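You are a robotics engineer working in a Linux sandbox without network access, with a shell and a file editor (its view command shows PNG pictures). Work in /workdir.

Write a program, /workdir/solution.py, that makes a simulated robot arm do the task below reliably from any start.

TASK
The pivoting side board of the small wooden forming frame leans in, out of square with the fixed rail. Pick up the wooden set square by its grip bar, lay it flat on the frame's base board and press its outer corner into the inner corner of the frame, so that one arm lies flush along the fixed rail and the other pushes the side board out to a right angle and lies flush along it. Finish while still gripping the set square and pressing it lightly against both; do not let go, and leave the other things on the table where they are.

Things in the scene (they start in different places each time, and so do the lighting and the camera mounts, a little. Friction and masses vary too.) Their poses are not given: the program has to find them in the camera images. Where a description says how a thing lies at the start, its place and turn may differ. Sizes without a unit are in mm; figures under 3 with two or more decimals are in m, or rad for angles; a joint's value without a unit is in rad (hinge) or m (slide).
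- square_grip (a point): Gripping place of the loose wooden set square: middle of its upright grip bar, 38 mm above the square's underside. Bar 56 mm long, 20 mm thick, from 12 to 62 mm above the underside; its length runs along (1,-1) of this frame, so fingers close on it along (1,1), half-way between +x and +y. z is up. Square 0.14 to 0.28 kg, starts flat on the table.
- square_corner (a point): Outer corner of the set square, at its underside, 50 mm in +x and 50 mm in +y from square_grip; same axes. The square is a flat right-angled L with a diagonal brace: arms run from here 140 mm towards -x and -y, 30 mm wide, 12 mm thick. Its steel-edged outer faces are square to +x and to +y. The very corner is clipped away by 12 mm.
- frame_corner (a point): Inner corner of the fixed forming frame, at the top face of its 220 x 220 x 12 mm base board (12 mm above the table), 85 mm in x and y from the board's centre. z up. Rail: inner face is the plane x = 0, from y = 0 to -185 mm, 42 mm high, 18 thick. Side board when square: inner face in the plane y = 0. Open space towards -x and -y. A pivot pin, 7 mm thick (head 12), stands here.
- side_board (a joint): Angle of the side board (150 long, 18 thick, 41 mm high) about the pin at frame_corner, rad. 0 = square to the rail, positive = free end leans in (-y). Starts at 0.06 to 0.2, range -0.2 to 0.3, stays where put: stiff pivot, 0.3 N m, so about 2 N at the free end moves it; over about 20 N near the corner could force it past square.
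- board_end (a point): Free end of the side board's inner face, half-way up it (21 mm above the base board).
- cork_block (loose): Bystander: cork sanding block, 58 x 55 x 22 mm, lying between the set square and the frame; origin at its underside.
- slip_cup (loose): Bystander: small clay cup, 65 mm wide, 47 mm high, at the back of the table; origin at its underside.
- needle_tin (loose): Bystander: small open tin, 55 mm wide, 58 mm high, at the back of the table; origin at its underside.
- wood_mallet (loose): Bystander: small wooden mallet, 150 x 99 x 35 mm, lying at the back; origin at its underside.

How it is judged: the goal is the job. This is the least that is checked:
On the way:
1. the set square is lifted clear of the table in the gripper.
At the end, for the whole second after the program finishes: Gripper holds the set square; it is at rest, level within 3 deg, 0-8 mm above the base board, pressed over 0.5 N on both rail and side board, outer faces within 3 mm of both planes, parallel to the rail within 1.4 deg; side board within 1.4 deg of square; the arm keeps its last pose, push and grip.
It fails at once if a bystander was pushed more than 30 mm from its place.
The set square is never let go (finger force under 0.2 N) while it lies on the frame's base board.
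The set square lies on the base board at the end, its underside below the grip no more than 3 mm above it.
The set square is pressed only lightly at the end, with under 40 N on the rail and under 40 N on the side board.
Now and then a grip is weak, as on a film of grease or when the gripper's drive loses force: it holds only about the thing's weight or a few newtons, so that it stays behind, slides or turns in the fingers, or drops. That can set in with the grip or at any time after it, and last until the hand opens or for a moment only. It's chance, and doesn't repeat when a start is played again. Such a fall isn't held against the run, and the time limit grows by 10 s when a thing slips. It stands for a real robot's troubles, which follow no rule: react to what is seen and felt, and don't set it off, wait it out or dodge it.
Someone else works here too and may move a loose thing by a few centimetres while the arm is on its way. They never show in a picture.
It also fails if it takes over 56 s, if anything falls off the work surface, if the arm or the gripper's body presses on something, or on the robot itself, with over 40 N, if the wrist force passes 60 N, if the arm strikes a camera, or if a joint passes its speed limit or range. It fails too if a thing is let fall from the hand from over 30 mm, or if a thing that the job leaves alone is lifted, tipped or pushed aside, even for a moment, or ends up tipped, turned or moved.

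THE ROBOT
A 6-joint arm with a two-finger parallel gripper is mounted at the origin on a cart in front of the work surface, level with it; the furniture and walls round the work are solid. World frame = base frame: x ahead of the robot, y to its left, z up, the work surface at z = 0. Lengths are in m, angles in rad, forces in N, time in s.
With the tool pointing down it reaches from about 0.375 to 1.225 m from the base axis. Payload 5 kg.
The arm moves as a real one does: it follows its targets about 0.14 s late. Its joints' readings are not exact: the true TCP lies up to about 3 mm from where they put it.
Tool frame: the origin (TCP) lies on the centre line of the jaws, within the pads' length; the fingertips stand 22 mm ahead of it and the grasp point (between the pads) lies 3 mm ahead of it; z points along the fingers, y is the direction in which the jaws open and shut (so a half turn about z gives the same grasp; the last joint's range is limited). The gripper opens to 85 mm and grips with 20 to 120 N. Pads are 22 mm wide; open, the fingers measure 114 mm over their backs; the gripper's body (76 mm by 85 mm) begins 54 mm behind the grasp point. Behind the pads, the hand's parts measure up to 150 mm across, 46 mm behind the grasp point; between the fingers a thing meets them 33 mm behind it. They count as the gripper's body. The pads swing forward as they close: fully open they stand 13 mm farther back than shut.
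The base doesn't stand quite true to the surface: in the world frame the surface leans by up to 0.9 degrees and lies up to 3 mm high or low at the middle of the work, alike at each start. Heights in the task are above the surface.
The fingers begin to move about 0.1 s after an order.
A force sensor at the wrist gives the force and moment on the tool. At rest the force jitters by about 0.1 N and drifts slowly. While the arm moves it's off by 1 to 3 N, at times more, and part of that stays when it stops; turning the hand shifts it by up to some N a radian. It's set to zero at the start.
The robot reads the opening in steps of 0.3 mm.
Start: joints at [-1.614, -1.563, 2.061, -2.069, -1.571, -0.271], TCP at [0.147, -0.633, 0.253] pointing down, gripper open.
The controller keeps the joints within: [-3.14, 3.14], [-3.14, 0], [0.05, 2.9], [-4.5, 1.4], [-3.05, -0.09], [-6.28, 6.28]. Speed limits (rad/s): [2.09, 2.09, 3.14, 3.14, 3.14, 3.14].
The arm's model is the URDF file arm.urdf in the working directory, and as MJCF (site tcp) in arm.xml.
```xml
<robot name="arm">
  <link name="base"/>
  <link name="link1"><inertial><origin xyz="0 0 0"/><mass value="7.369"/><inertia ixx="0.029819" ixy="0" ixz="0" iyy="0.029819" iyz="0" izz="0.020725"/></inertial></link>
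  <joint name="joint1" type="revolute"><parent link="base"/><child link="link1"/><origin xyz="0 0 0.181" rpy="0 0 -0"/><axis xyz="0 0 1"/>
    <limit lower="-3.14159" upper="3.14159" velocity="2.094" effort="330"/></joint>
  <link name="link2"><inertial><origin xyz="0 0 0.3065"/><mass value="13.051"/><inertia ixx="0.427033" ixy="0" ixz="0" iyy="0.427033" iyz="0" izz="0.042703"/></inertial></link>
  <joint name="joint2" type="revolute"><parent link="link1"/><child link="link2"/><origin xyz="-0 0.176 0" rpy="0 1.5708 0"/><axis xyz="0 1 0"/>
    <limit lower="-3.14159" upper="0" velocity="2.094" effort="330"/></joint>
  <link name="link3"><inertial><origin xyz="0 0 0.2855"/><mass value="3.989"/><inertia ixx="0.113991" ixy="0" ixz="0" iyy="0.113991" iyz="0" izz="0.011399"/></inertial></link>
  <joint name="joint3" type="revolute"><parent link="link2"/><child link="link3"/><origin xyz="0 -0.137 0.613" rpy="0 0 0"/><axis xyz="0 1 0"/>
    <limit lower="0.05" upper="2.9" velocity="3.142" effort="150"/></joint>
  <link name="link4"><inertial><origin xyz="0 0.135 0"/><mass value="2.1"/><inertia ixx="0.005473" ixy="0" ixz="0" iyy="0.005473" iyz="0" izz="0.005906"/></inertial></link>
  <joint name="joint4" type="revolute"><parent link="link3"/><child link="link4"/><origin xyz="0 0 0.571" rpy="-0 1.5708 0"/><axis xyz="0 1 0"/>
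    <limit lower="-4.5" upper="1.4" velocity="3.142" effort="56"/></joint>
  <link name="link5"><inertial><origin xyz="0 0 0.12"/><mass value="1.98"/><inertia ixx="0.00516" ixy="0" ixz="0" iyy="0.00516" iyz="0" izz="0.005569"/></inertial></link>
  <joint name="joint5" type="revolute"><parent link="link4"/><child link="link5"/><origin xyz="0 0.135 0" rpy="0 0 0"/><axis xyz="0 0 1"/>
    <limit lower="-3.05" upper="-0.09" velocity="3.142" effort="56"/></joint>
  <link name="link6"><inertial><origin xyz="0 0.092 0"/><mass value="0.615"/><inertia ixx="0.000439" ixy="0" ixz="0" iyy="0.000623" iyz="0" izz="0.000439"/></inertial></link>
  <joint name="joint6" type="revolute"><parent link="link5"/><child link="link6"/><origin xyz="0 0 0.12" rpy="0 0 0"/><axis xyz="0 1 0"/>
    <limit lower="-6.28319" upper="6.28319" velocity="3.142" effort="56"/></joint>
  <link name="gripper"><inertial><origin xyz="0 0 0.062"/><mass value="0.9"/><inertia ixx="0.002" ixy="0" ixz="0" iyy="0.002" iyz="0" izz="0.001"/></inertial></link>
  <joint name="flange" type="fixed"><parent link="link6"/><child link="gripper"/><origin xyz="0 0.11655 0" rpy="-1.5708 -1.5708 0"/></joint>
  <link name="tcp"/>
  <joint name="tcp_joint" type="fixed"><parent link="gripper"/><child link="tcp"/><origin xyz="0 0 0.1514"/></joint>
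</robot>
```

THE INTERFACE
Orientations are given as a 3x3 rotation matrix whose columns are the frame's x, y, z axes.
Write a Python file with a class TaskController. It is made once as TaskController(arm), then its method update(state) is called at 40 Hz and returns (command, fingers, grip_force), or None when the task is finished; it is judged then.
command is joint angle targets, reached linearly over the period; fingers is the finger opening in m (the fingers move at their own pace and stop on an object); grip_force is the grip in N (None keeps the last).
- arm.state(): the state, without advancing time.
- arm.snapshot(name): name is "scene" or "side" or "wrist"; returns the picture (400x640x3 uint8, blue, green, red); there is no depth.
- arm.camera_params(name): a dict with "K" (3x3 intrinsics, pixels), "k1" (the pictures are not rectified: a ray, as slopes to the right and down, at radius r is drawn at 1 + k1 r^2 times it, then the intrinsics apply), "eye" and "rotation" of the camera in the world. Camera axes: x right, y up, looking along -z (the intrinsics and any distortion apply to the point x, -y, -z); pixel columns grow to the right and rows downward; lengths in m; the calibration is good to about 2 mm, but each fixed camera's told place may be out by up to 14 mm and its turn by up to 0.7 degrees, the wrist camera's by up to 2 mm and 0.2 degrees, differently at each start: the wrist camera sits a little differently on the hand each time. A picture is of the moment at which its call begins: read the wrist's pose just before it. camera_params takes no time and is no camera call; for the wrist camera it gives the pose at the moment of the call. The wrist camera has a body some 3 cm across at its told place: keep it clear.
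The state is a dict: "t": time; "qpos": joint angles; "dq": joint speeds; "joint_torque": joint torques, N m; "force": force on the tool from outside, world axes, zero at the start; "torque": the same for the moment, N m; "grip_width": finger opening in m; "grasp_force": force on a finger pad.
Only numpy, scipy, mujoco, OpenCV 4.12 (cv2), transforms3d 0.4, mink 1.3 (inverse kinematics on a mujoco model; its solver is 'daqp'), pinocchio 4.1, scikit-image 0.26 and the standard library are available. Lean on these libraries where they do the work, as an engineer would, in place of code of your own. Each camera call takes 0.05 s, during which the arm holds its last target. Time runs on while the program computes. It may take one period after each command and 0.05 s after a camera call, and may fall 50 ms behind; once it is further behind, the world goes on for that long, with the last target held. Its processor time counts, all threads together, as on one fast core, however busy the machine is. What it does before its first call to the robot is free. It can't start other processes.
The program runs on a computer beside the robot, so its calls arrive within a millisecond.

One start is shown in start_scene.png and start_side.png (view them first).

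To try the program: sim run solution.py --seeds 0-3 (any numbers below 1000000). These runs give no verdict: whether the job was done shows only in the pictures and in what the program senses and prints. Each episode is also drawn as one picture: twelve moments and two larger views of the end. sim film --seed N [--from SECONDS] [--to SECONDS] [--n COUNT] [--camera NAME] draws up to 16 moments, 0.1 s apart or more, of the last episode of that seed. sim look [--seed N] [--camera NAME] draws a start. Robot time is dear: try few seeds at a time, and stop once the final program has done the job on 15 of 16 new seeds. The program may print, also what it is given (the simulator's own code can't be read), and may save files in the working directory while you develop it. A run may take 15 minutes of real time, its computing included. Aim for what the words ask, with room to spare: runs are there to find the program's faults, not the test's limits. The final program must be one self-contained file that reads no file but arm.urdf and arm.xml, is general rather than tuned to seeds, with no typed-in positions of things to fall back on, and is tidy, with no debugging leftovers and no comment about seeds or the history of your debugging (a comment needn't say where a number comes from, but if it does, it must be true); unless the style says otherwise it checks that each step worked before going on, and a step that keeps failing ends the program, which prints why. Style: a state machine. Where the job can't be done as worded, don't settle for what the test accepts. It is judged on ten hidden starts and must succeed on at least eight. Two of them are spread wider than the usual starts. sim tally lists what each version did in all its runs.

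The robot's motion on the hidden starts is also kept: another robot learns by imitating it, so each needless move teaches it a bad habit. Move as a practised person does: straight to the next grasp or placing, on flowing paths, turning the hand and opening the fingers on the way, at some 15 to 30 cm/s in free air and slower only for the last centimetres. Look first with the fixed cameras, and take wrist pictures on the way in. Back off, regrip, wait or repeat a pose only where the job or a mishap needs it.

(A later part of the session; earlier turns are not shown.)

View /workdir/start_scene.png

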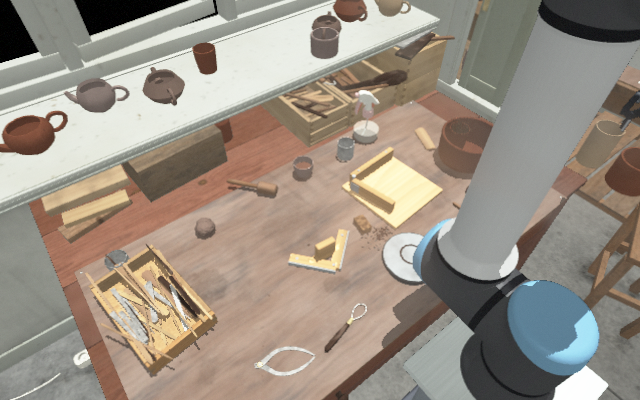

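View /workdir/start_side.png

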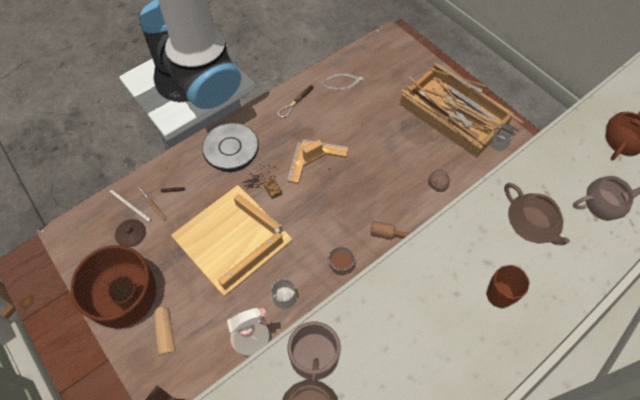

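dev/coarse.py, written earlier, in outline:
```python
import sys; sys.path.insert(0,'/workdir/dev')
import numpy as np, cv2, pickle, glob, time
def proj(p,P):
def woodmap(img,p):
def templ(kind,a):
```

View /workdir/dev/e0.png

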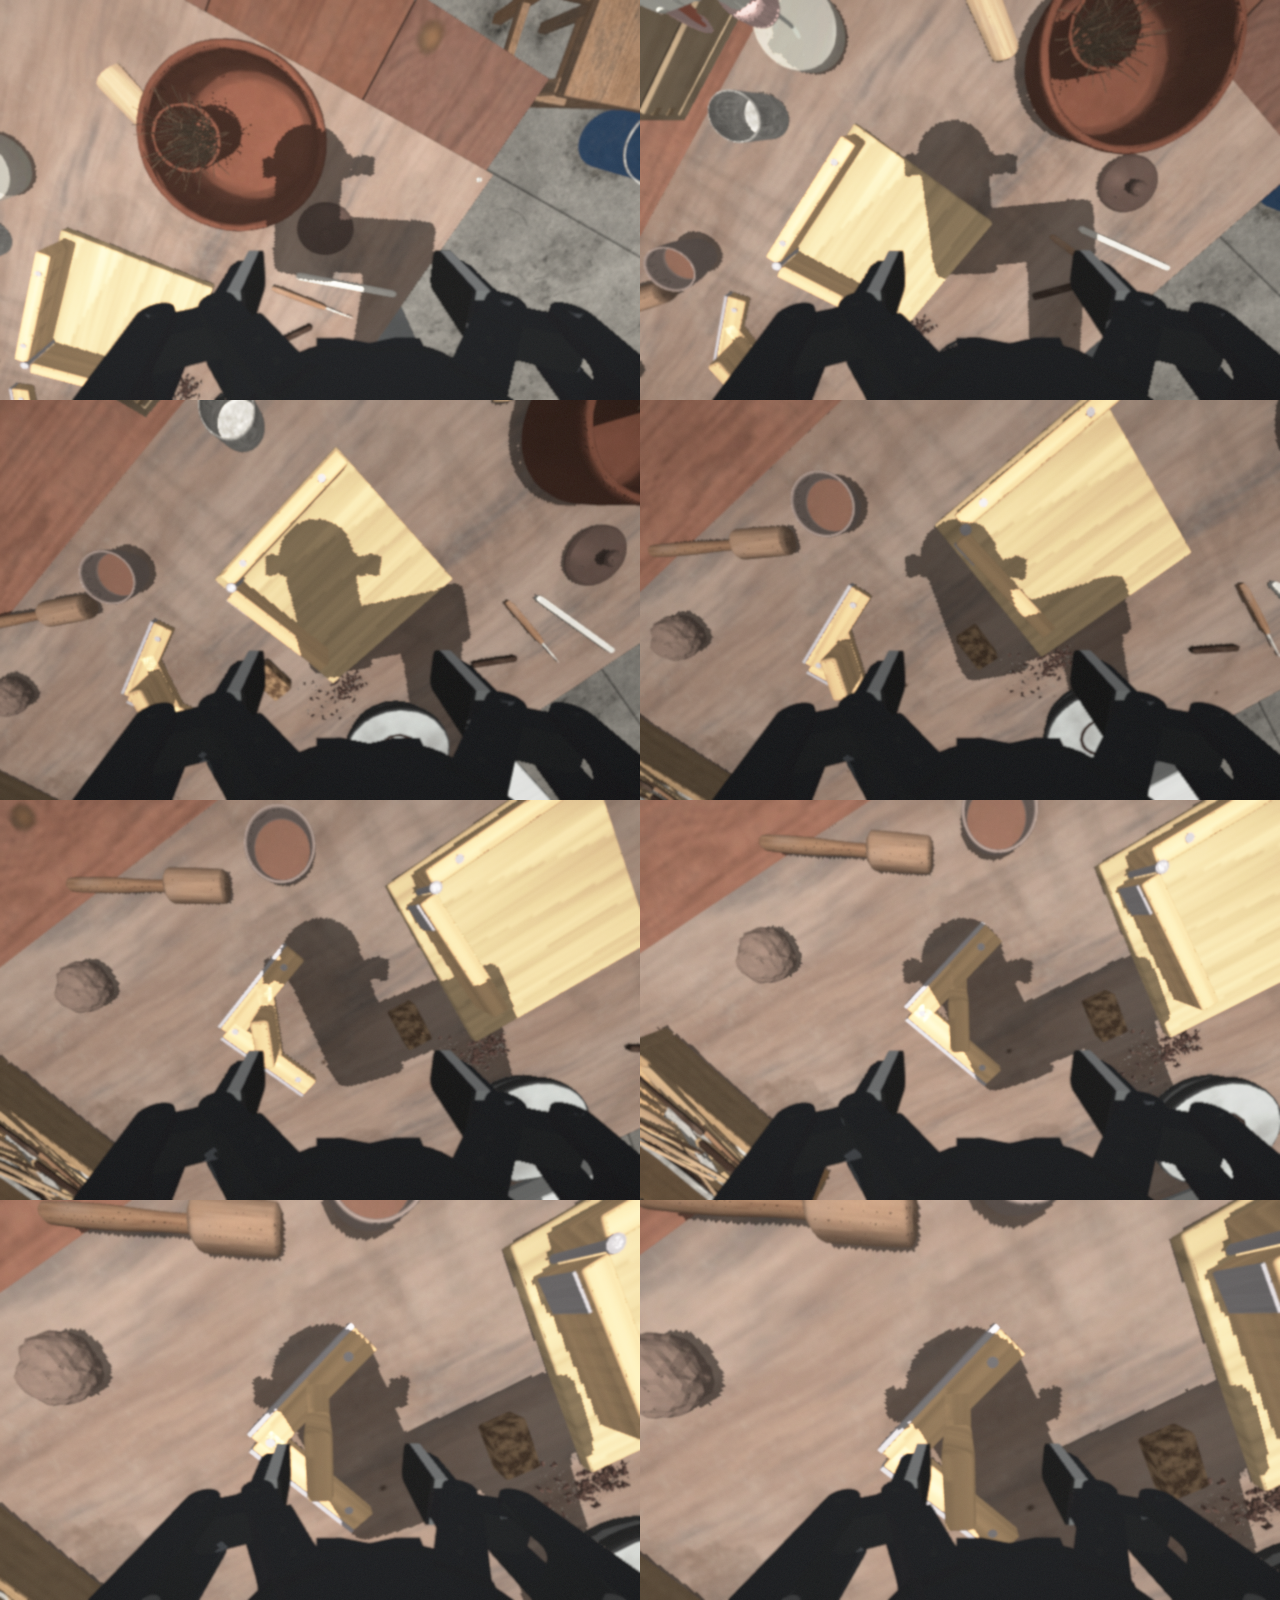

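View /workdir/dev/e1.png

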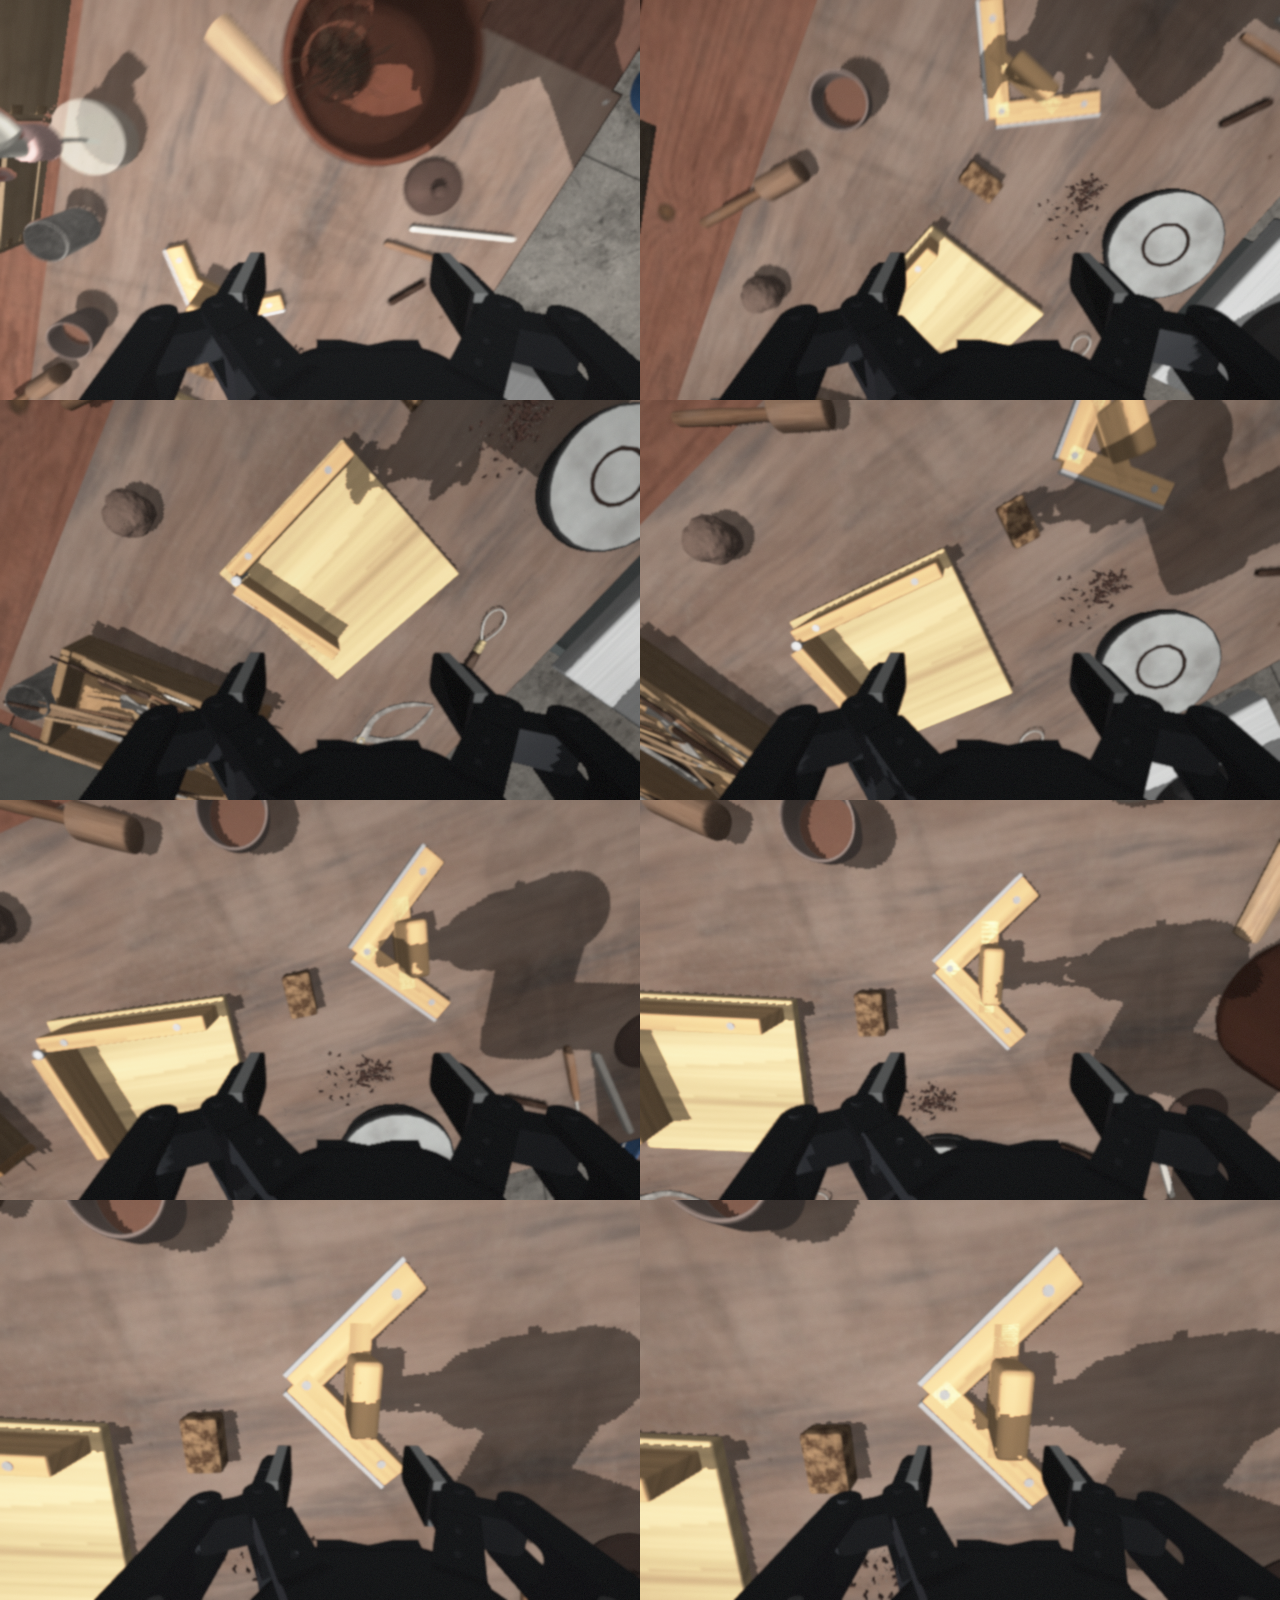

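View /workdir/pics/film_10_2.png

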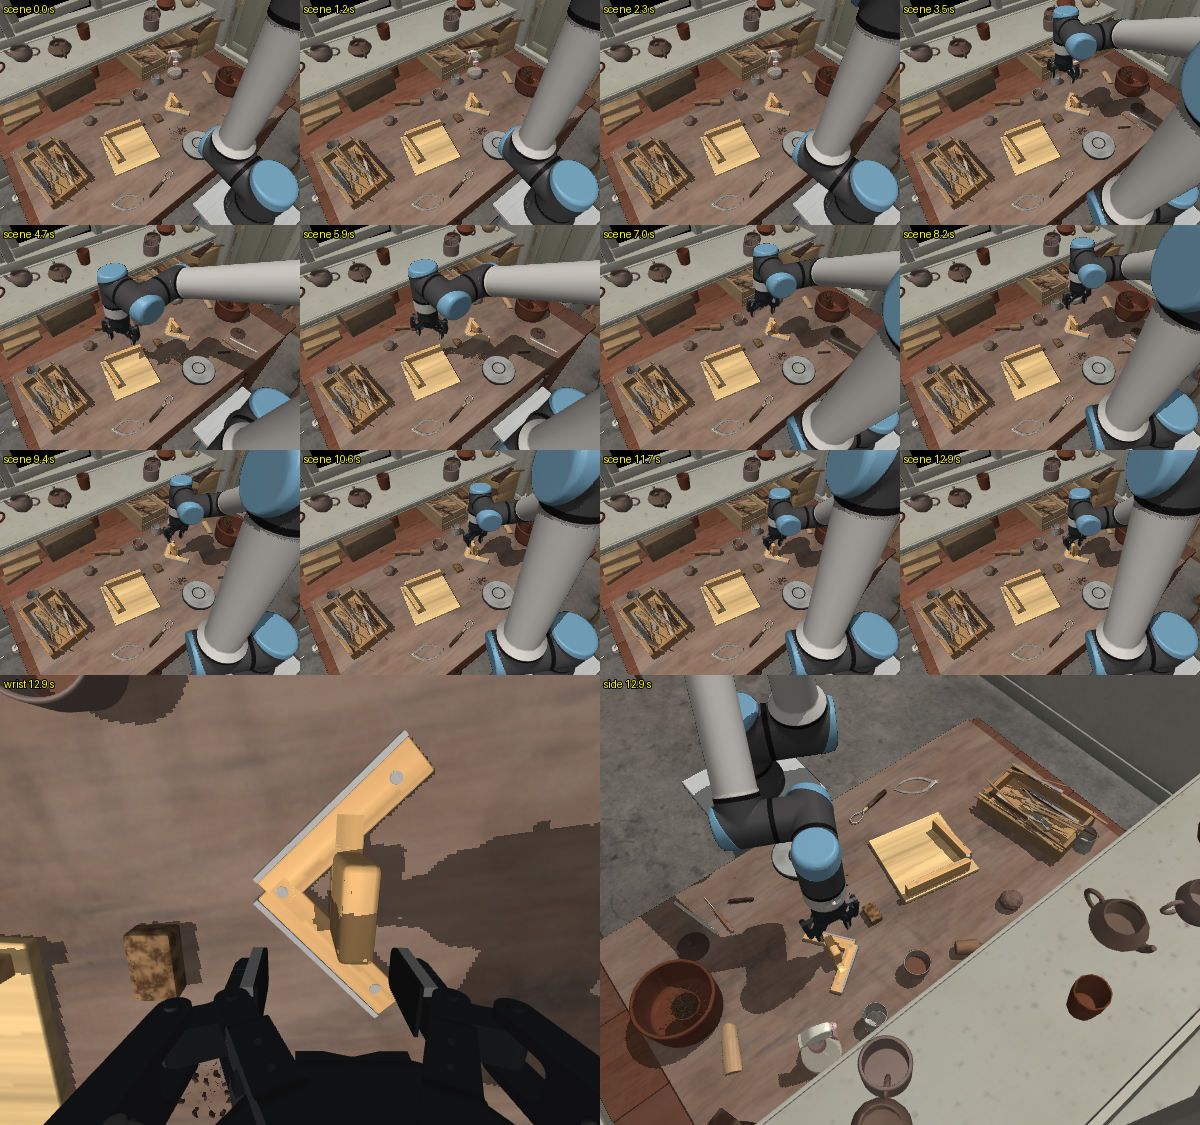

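```bash
cd /workdir; cat > dev/f2.py <<'E'
import sys; sys.path.insert(0,'dev')
from coarse import *
out=[]
for k,idx in((0,(2,3,4,7)),(1,(2,3,4,7))):
    P=pickle.load(open(f'dev/ex{k}.pkl','rb'))[0]
    r=[]
    for i in idx:
        im=P[i][3].astype(np.float32)
        f=(im[...,1]-im[...,0])/(im[...,1]+10)
        r.append(np.clip(f*500+30,0,255).astype(np.uint8))
    out.append(np.vstack(r))
cv2.imwrite('dev/f.png',np.hstack(out))
P,L,S,F=pickle.load(open('dev/ex1.pkl','rb'))
u,v=np.meshgrid(np.arange(-.13,.09,.00025),np.arange(.09,-.13,-.00025))
a=S[3];W=np.stack([S[1]+np.cos(a)*u-np.sin(a)*v,S[2]+np.sin(a)*u+np.cos(a)*v,u*0+.012],-1)
uv=proj(P[7][2],W).astype(np.float32)
cv2.imwrite('dev/g.png',cv2.remap(P[7][3],uv[...,0],uv[...,1],cv2.INTER_CUBIC))
E
python3 dev/f2.py
```

View /workdir/dev/f.png

View /workdir/dev/g.png

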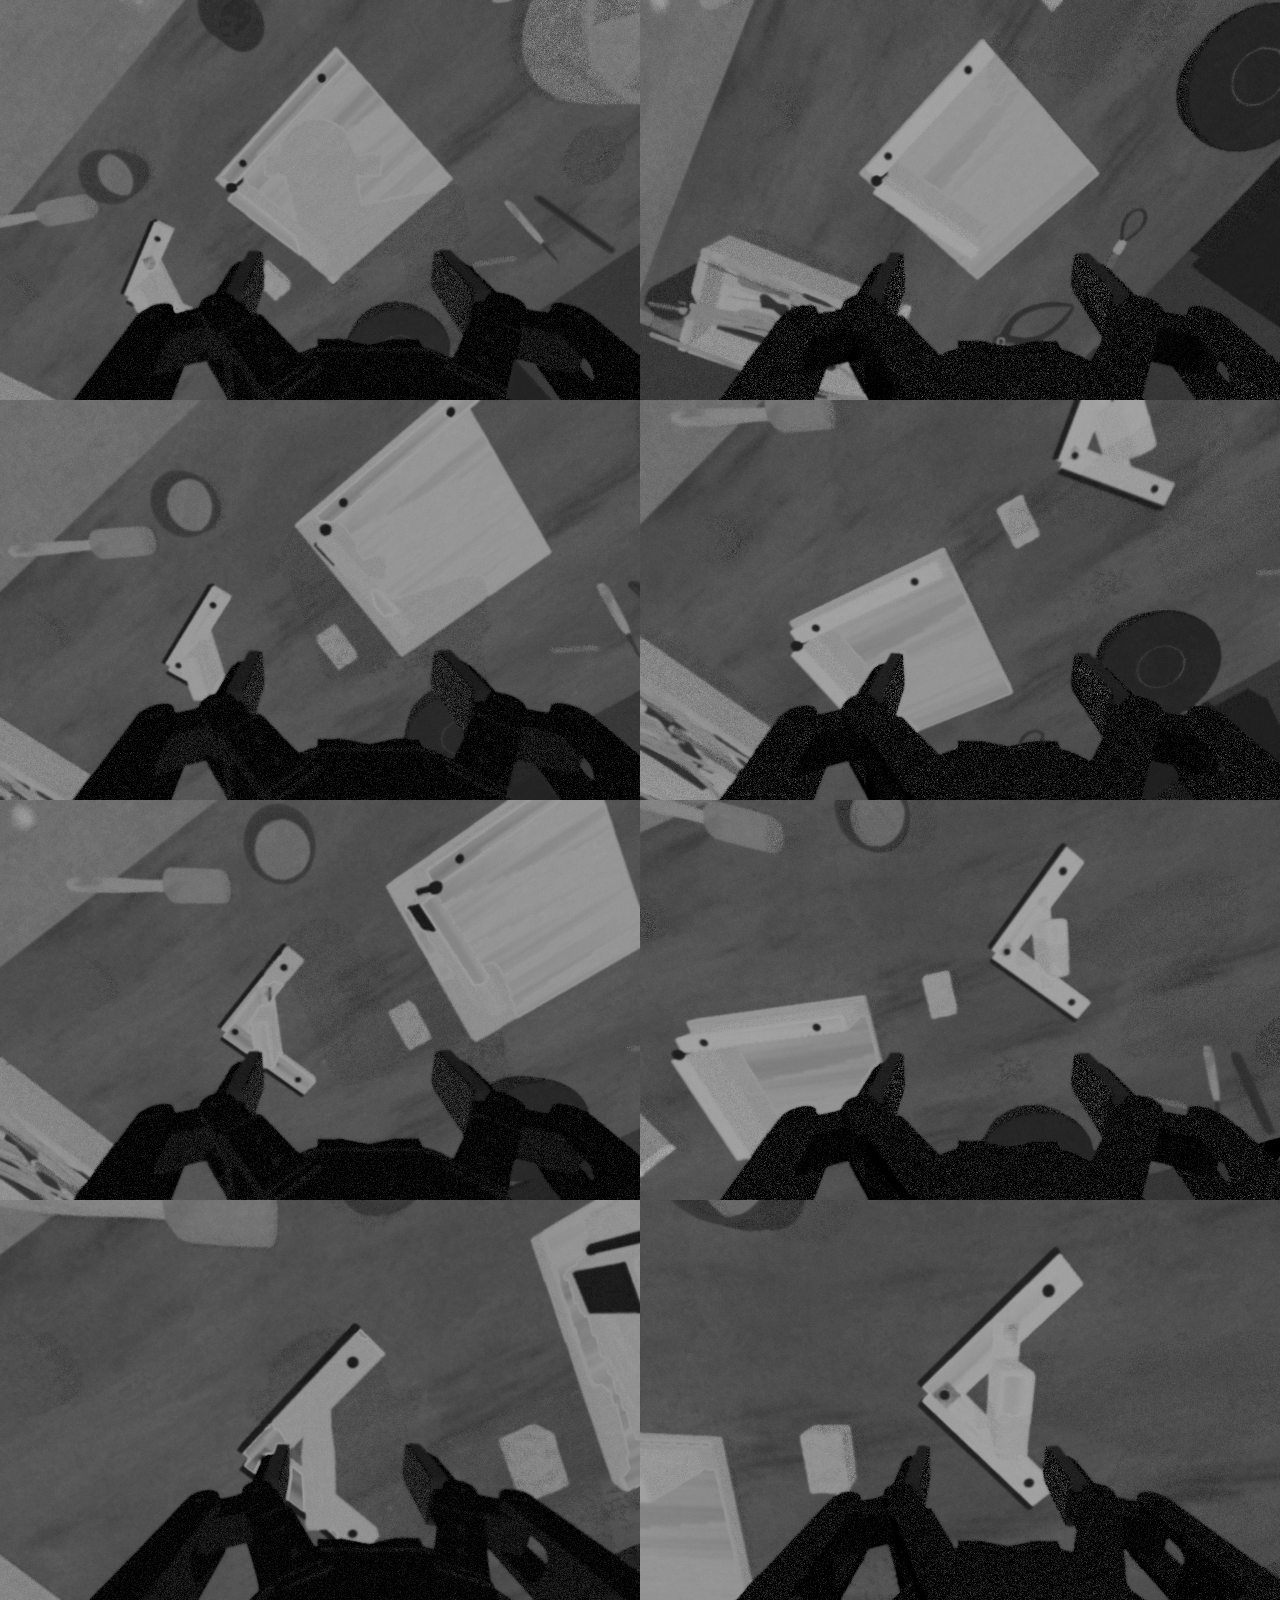

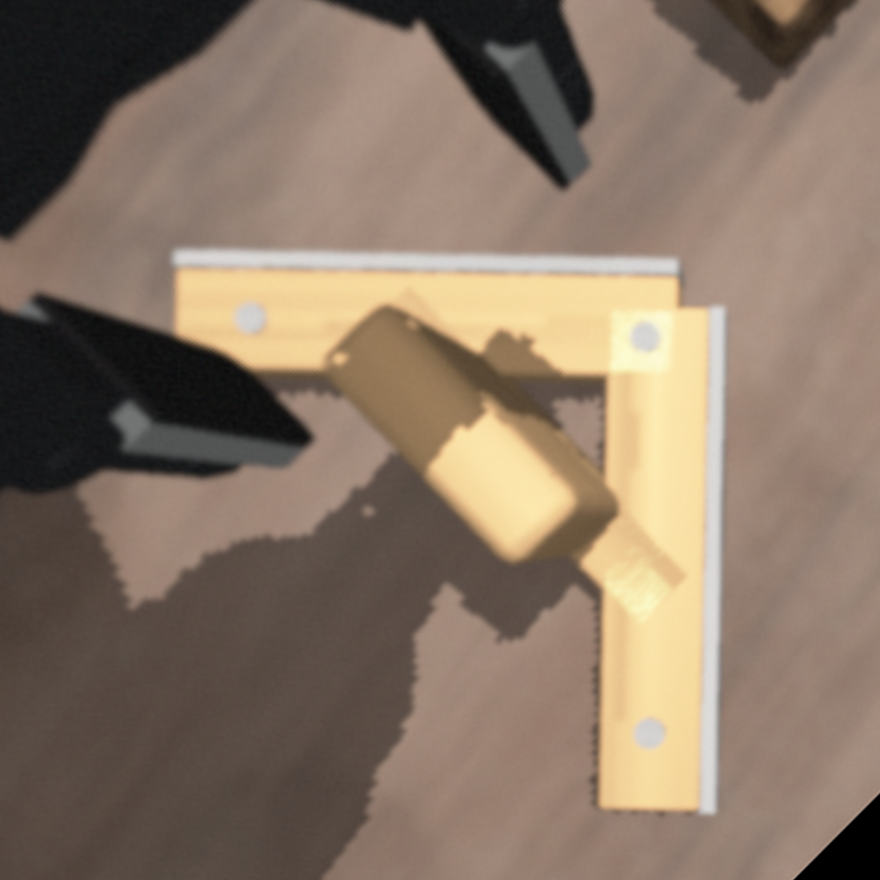

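```bash
cd /workdir; python3 -c "import matplotlib; print(matplotlib.__version__)"; cat > dev/f3.py <<'E'
import sys; sys.path.insert(0,'dev')
from coarse import *
import mujoco
P,L,S,F=pickle.load(open('dev/ex1.pkl','rb'))
m=mujoco.MjModel.from_xml_path('arm.xml');D=mujoco.MjData(m)
pp=None
for i,(st,p) in enumerate(L):
    D.qpos[:]=st['qpos'];mujoco.mj_kinematics(m,D);x=D.site_xpos[0].copy()
    if 50<i<95 or i%8==0: print(i,round(st['t'],3),p[:3].round(4),((x-p[:3])*1e3).round(1),st['dq'][0].round(3),st['force'].round(2),st['torque'].round(3),round(st['grip_width'],4))
ims=[]
for k in (0,1):
  P,L,S,F=pickle.load(open(f'dev/ex{k}.pkl','rb'))
  u,v=np.meshgrid(np.arange(-.14,.14,.0004),np.arange(.14,-.14,-.0004))
  a=F[3];W=np.stack([F[1]+np.cos(a)*u-np.sin(a)*v,F[2]+np.sin(a)*u+np.cos(a)*v,u*0+.054],-1)
  uv=proj(P[2][2],W).astype(np.float32)
  ims.append(cv2.remap(P[2][3],uv[...,0],uv[...,1],cv2.INTER_CUBIC))
cv2.imwrite('dev/g.png',np.hstack(ims))
E
python3 dev/f3.py
```

View /workdir/dev/g.png

```text
0 0.0 [ 0.1468 -0.6332  0.2533] [-0. -0.  0.] -0.0 [0. 0. 0.] [-0.     0.001  0.001] 0.0854
8 1.625 [ 0.1509 -0.632   0.2533] [-3.7 -1.1  0. ] 0.015 [-0.25 -0.3  -0.35] [-0.01   0.036  0.01 ] 0.0849
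16 1.825 [ 0.1715 -0.6252  0.2533] [-16.9  -5.6   0. ] 0.119 [-0.09 -0.24 -0.83] [-0.026  0.1   -0.004] 0.0849
24 2.025 [ 0.2158 -0.6079  0.2531] [-35.7 -14.3   0.1] 0.299 [-1.94  0.66 -0.36] [-0.057  0.132  0.005] 0.0849
32 2.225 [ 0.2835 -0.5737  0.2529] [-54.1 -28.2   0.2] 0.513 [-1.05  0.84 -1.17] [-0.088  0.12   0.004] 0.0849
40 2.425 [ 0.3669 -0.5158  0.2526] [-66.2 -47.7   0.3] 0.722 [-1.65  0.99  1.18] [-0.13   0.067 -0.001] 0.0849
48 2.625 [ 0.4526 -0.4303  0.2522] [-67.5 -70.    0.3] 0.898 [-0.27 -1.81  0.06] [-0.14   0.001  0.013] 0.0849
51 2.7 [ 0.4822 -0.3915  0.2521] [-64.7 -78.1   0.4] 0.95 [-0.87 -1.7  -0.9 ] [-0.127 -0.029  0.005] 0.0849
52 2.725 [ 0.4915 -0.3778  0.252 ] [-63.4 -80.6   0.4] 0.965 [ 1.66  0.98 -2.46] [-0.129 -0.043 -0.001] 0.0849
53 2.75 [ 0.5005 -0.3638  0.252 ] [-61.9 -83.1   0.4] 0.979 [-0.1   0.5  -2.58] [-0.137 -0.051 -0.005] 0.0849
54 2.775 [ 0.5091 -0.3495  0.2519] [-60.2 -85.4   0.4] 0.993 [ 0.38  1.76 -2.57] [-0.127 -0.061  0.009] 0.0849
55 2.8 [ 0.5174 -0.3349  0.2519] [-58.4 -87.7   0.4] 1.006 [-1.01 -1.59 -3.56] [-0.126 -0.079 -0.006] 0.0849
56 2.825 [ 0.5254 -0.3201  0.2518] [-56.4 -89.8   0.4] 1.017 [-2.81 -1.4  -2.76] [-0.125 -0.085 -0.   ] 0.0849
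57 2.85 [ 0.5329 -0.305   0.2518] [-54.3 -91.7   0.4] 1.027 [-1.04  0.29 -0.26] [-0.108 -0.094  0.004] 0.0849
58 2.875 [ 0.54   -0.2897  0.2517] [-52.  -93.6   0.4] 1.036 [-0.64  0.03 -0.62] [-0.097 -0.107  0.005] 0.0849
59 2.9 [ 0.5466 -0.2743  0.2517] [-49.6 -95.2   0.4] 1.044 [-1.43  1.56 -0.93] [-0.1   -0.108  0.005] 0.0849
60 2.925 [ 0.5529 -0.2587  0.2516] [-47.1 -96.7   0.4] 1.051 [-0.34  1.44 -0.62] [-0.09  -0.114  0.002] 0.0849
61 3.0 [ 0.5587 -0.243   0.2516] [-30.1 -71.    0.3] 0.823 [4.36 4.83 0.55] [ 0.818 -0.514  0.004] 0.0849
62 3.025 [ 0.564  -0.2271  0.2515] [-30.2 -75.9   0.3] 0.722 [ 1.23  0.48 -0.03] [ 0.187 -0.131  0.004] 0.0849
63 3.05 [ 0.5688 -0.2113  0.2515] [-30.3 -81.6   0.3] 0.73 [ 0.18 -3.68  0.28] [-0.174  0.017 -0.002] 0.0849
64 3.075 [ 0.5732 -0.1954  0.2514] [-29.9 -86.7   0.4] 0.781 [-0.71 -2.31 -0.53] [-0.299  0.038  0.002] 0.0849
65 3.1 [ 0.5772 -0.1795  0.2514] [-28.8 -90.9   0.4] 0.839 [ 0.42 -1.59 -0.93] [-0.319  0.017 -0.002] 0.0849
66 3.125 [ 0.5806 -0.1637  0.2513] [-27.3 -94.2   0.4] 0.896 [ 0.2  -2.64 -0.03] [-0.278 -0.016 -0.012] 0.0849
67 3.15 [ 0.5837 -0.1479  0.2513] [-25.4 -96.5   0.4] 0.938 [ 1.31 -2.81  1.42] [-0.221 -0.042  0.009] 0.0849
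68 3.175 [ 0.5862 -0.1322  0.2512] [-23.1 -98.1   0.4] 0.971 [ 1.05 -2.74  0.3 ] [-0.163 -0.067  0.011] 0.0849
69 3.2 [ 0.5884 -0.1166  0.2512] [-20.7 -99.1   0.4] 0.993 [-0.47 -2.21  0.83] [-0.122 -0.1    0.006] 0.0849
70 3.225 [ 0.5901 -0.1013  0.2511] [-18.1 -99.5   0.4] 1.007 [ 1.56 -2.79 -0.64] [-0.077 -0.111 -0.003] 0.0849
71 3.25 [ 0.5913 -0.086   0.2511] [-15.5 -99.5   0.4] 1.016 [-0.67 -0.92  0.09] [-0.041 -0.126  0.004] 0.0849
72 3.275 [ 0.5922 -0.071   0.251 ] [-12.8 -99.2   0.4] 1.018 [ 1.1  -0.13 -2.27] [-0.011 -0.14   0.002] 0.0849
73 3.3 [ 0.5927 -0.0563  0.251 ] [-10.2 -98.5   0.4] 1.017 [ 1.61 -2.73  0.58] [ 0.009 -0.136  0.004] 0.0849
74 3.325 [ 0.5928 -0.0418  0.2509] [ -7.6 -97.6   0.4] 1.013 [ 1.74 -1.88 -0.27] [ 0.028 -0.131  0.009] 0.0849
75 3.35 [ 0.5926 -0.0275  0.2509] [ -5.1 -96.4   0.4] 1.006 [ 2.57 -1.88  1.67] [ 0.053 -0.135  0.   ] 0.0849
76 3.375 [ 0.5921 -0.0136  0.2508] [ -2.7 -95.    0.4] 0.997 [-0.47 -0.76  2.23] [ 0.052 -0.127  0.007] 0.0849
77 3.4 [ 0.5912 -0.      0.2508] [ -0.4 -93.5   0.4] 0.985 [0.89 0.11 0.91] [ 0.063 -0.127 -0.002] 0.0849
78 3.425 [0.5901 0.0132 0.2507] [  1.8 -91.8   0.4] 0.974 [-0.41  0.4   0.57] [ 0.082 -0.126  0.011] 0.0849
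79 3.45 [0.5887 0.0261 0.2507] [  3.9 -89.9   0.4] 0.959 [0.56 2.1  0.61] [ 0.09  -0.124 -0.   ] 0.0849
80 3.475 [0.5871 0.0387 0.2507] [  5.8 -87.9   0.4] 0.943 [-1.05  0.84 -0.88] [ 0.093 -0.112  0.007] 0.0849
81 3.5 [0.5852 0.0508 0.2506] [  7.6 -85.8   0.4] 0.927 [0.47 1.34 0.67] [ 0.103 -0.106  0.006] 0.0849
82 3.525 [0.5832 0.0626 0.2506] [  9.3 -83.6   0.4] 0.91 [1.99 1.5  1.6 ] [ 0.126 -0.101  0.007] 0.0849
83 3.55 [0.581  0.0739 0.2505] [ 10.8 -81.2   0.3] 0.892 [2.23 1.54 0.01] [ 0.127 -0.092  0.004] 0.0849
84 3.575 [0.5787 0.0849 0.2505] [ 12.2 -78.8   0.3] 0.872 [2.19 1.35 1.09] [ 0.129 -0.081  0.011] 0.0849
85 3.65 [0.5762 0.0954 0.2505] [ 10.4 -53.3   0.2] 0.643 [0.15 3.27 0.02] [ 0.751  0.044 -0.003] 0.0849
86 3.675 [0.5737 0.1055 0.2504] [ 11.5 -54.5   0.2] 0.555 [-1.06 -0.96  1.11] [0.241 0.032 0.   ] 0.0849
87 3.7 [0.571  0.1151 0.2504] [ 12.8 -56.1   0.2] 0.544 [ 0.64 -1.95  0.51] [-0.023 -0.029 -0.003] 0.0849
88 3.725 [0.5684 0.1243 0.2504] [ 14.  -57.2   0.2] 0.563 [-0.39 -2.25  0.99] [-0.104 -0.068  0.001] 0.0849
89 3.75 [0.5657 0.1331 0.2503] [ 15.  -57.5   0.3] 0.586 [ 0.12 -0.58  0.95] [-0.098 -0.065 -0.001] 0.0849
90 3.775 [0.563  0.1415 0.2503] [ 15.9 -57.1   0.2] 0.605 [-1.22  1.1   0.52] [-0.058 -0.06   0.004] 0.0849
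91 3.8 [0.5603 0.1494 0.2503] [ 16.5 -56.1   0.2] 0.615 [0.79 1.16 1.85] [-0.006 -0.05  -0.004] 0.0849
92 3.825 [0.5576 0.1569 0.2503] [ 17.  -54.6   0.2] 0.618 [0.31 0.4  0.78] [ 0.035 -0.038  0.009] 0.0849
93 3.85 [0.5549 0.164  0.2502] [ 17.2 -52.8   0.2] 0.613 [-0.84  0.25  2.65] [ 0.069 -0.029  0.002] 0.0849
94 3.875 [0.5524 0.1706 0.2502] [ 17.3 -50.7   0.2] 0.602 [-0.48  1.63  1.95] [ 0.081 -0.022  0.008] 0.0849
96 3.925 [0.5475 0.1827 0.2502] [ 17.1 -46.    0.2] 0.568 [0.66 2.08 1.14] [0.125 0.002 0.01 ] 0.0849
104 4.125 [0.5324 0.2156 0.2501] [ 12.3 -26.4   0.1] 0.369 [-1.39  0.32  0.21] [0.147 0.05  0.005] 0.0849
112 4.325 [0.5259 0.2284 0.25  ] [  5.4 -10.5   0.1] 0.174 [ 0.7   0.31 -0.2 ] [0.115 0.044 0.008] 0.0849
120 4.525 [0.525 0.23  0.25 ] [ 0.9 -1.7  0. ] 0.04 [-0.78  0.37  0.48] [0.062 0.024 0.006] 0.0849
128 4.725 [0.525 0.23  0.25 ] [ 0.  -0.1  0. ] 0.003 [ 0.32 -0.24  0.21] [0.021 0.013 0.009] 0.0849
136 4.925 [0.525 0.23  0.25 ] [ 0. -0.  0.] -0.0 [ 0.26 -0.25  0.11] [0.01  0.012 0.004] 0.0849
144 5.175 [0.5253 0.2287 0.2498] [-0.2  1.1  0.2] -0.004 [ 0.21 -0.04 -0.01] [ 0.03   0.019 -0.001] 0.0849
152 5.375 [0.5265 0.2221 0.2489] [-1.   5.4  0.8] -0.044 [-0.37  0.82 -0.2 ] [ 0.041  0.021 -0.006] 0.0849
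160 5.575 [0.5294 0.2076 0.2468] [-2.3 11.7  1.7] -0.112 [-0.75  1.32  0.4 ] [0.056 0.014 0.001] 0.0849
168 5.775 [0.5339 0.1843 0.2434] [-3.6 18.8  2.7] -0.193 [ 0.17 -0.2   1.08] [ 0.061  0.028 -0.   ] 0.0849
176 5.975 [0.54   0.1527 0.2389] [-4.8 25.4  3.7] -0.271 [-0.58  1.23 -0.47] [ 0.056  0.013 -0.002] 0.0849
184 6.175 [0.5474 0.1147 0.2334] [-5.8 30.6  4.4] -0.336 [0.16 1.29 0.45] [ 0.044  0.01  -0.001] 0.0849
192 6.375 [0.5556 0.0725 0.2273] [-6.3 33.9  4.9] -0.373 [-0.2   1.46 -0.5 ] [ 0.027  0.013 -0.003] 0.0849
200 6.625 [0.564  0.0292 0.2211] [-5.6 29.8  4.3] -0.279 [-0.85 -0.52 -0.18] [ 0.108  0.023 -0.002] 0.0849
208 6.825 [ 0.572  -0.0122  0.2152] [-6.1 33.   4.8] -0.348 [2.22 0.59 0.61] [ 0.015  0.007 -0.   ] 0.0849
216 7.025 [ 0.5792 -0.0488  0.2099] [-5.5 29.5  4.3] -0.306 [ 0.65  1.29 -0.37] [-0.021 -0.004  0.011] 0.0849
224 7.442 [ 0.5849 -0.0784  0.2056] [-3.2 16.2  2.3] -0.094 [-0.32  0.77  0.41] [0.191 0.035 0.002] 0.0849
232 7.642 [ 0.589  -0.0995  0.2026] [-3.1 16.6  2.4] -0.163 [ 0.42 -0.42  0.53] [-0.013 -0.006 -0.004] 0.0849
240 7.842 [ 0.5914 -0.1119  0.2008] [-1.9 10.   1.4] -0.105 [-1.11 -1.76 -0.89] [-0.043 -0.002 -0.002] 0.0849
248 8.042 [ 0.5924 -0.1169  0.2001] [-0.8  4.1  0.6] -0.049 [-0.18  0.63  0.1 ] [-0.032 -0.     0.003] 0.0849
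256 8.242 [ 0.5925 -0.1175  0.2   ] [-0.1  0.6  0.1] -0.011 [-0.15  0.25 -0.2 ] [-0.002 -0.004  0.009] 0.0849
264 8.442 [ 0.5925 -0.1175  0.2   ] [-0.  0. -0.] -0.001 [ 0.15  0.   -0.08] [ 0.004  0.008 -0.001] 0.0849
272 8.642 [ 0.5925 -0.1175  0.2   ] [-0.  0.  0.] 0.0 [ 0.06 -0.05 -0.1 ] [ 0.01  -0.001 -0.003] 0.0849
280 8.892 [ 0.5925 -0.1175  0.1937] [ 0.1 -0.   5.7] 0.001 [0.   0.24 0.44] [ 0.018  0.009 -0.009] 0.0729
288 9.092 [ 0.5925 -0.1175  0.1711] [ 0.2 -0.1 18.3] -0.0 [-0.25 -0.51  0.59] [ 0.005  0.007 -0.   ] 0.0601
296 9.292 [ 0.5925 -0.1175  0.142 ] [ 0.2 -0.1 22.9] -0.0 [0.53 0.02 0.29] [ 0.004 -0.002  0.005] 0.0601
304 9.492 [ 0.5925 -0.1175  0.1232] [ 0.1 -0.1 14.7] -0.0 [ 0.47 -0.37 -0.85] [-0.001 -0.002 -0.007] 0.0601
312 9.692 [ 0.5925 -0.1175  0.12  ] [-0.1  0.1  2.8] 0.0 [ 0.48 -0.34 -0.69] [ 0.009 -0.001  0.004] 0.0601
320 9.892 [ 0.5925 -0.1175  0.12  ] [-0.   0.   0.1] 0.0 [-0.06  0.16 -0.25] [ 0.003  0.003 -0.004] 0.0601
328 10.092 [ 0.5925 -0.1175  0.12  ] [-0.  0.  0.] 0.0 [-0.09  0.01 -0.01] [0.018 0.016 0.003] 0.0601
336 10.342 [ 0.5925 -0.1175  0.1176] [ 0.  -0.   2.1] 0.001 [-0.07  0.06  0.2 ] [ 0.01   0.004 -0.   ] 0.0601
344 10.542 [ 0.5925 -0.1175  0.1092] [ 0.1 -0.   6.8] -0.001 [0.02 0.26 0.03] [0.013 0.004 0.003] 0.0601
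352 10.742 [ 0.5925 -0.1175  0.0983] [ 0.1 -0.   8.6] 0.0 [0.42 0.17 0.02] [0.011 0.004 0.007] 0.0601
360 10.942 [ 0.5925 -0.1175  0.0912] [-0.   0.   5.5] 0.001 [-0.11 -0.23  0.09] [ 0.006 -0.008 -0.004] 0.0601
368 11.142 [ 0.5925 -0.1175  0.09  ] [-0.1  0.   1. ] 0.001 [-0.17  0.33 -0.28] [ 0.     0.006 -0.01 ] 0.0601
376 11.342 [ 0.5925 -0.1175  0.09  ] [-0.   0.   0.1] 0.0 [-0.1   0.12  0.16] [ 0.012  0.008 -0.01 ] 0.0601
Traceback (most recent call last):
  File "<string>", line 1, in <module>
    import matplotlib; print(matplotlib.__version__)
    ^^^^^^^^^^^^^^^^^
ModuleNotFoundError: No module named 'matplotlib'
```

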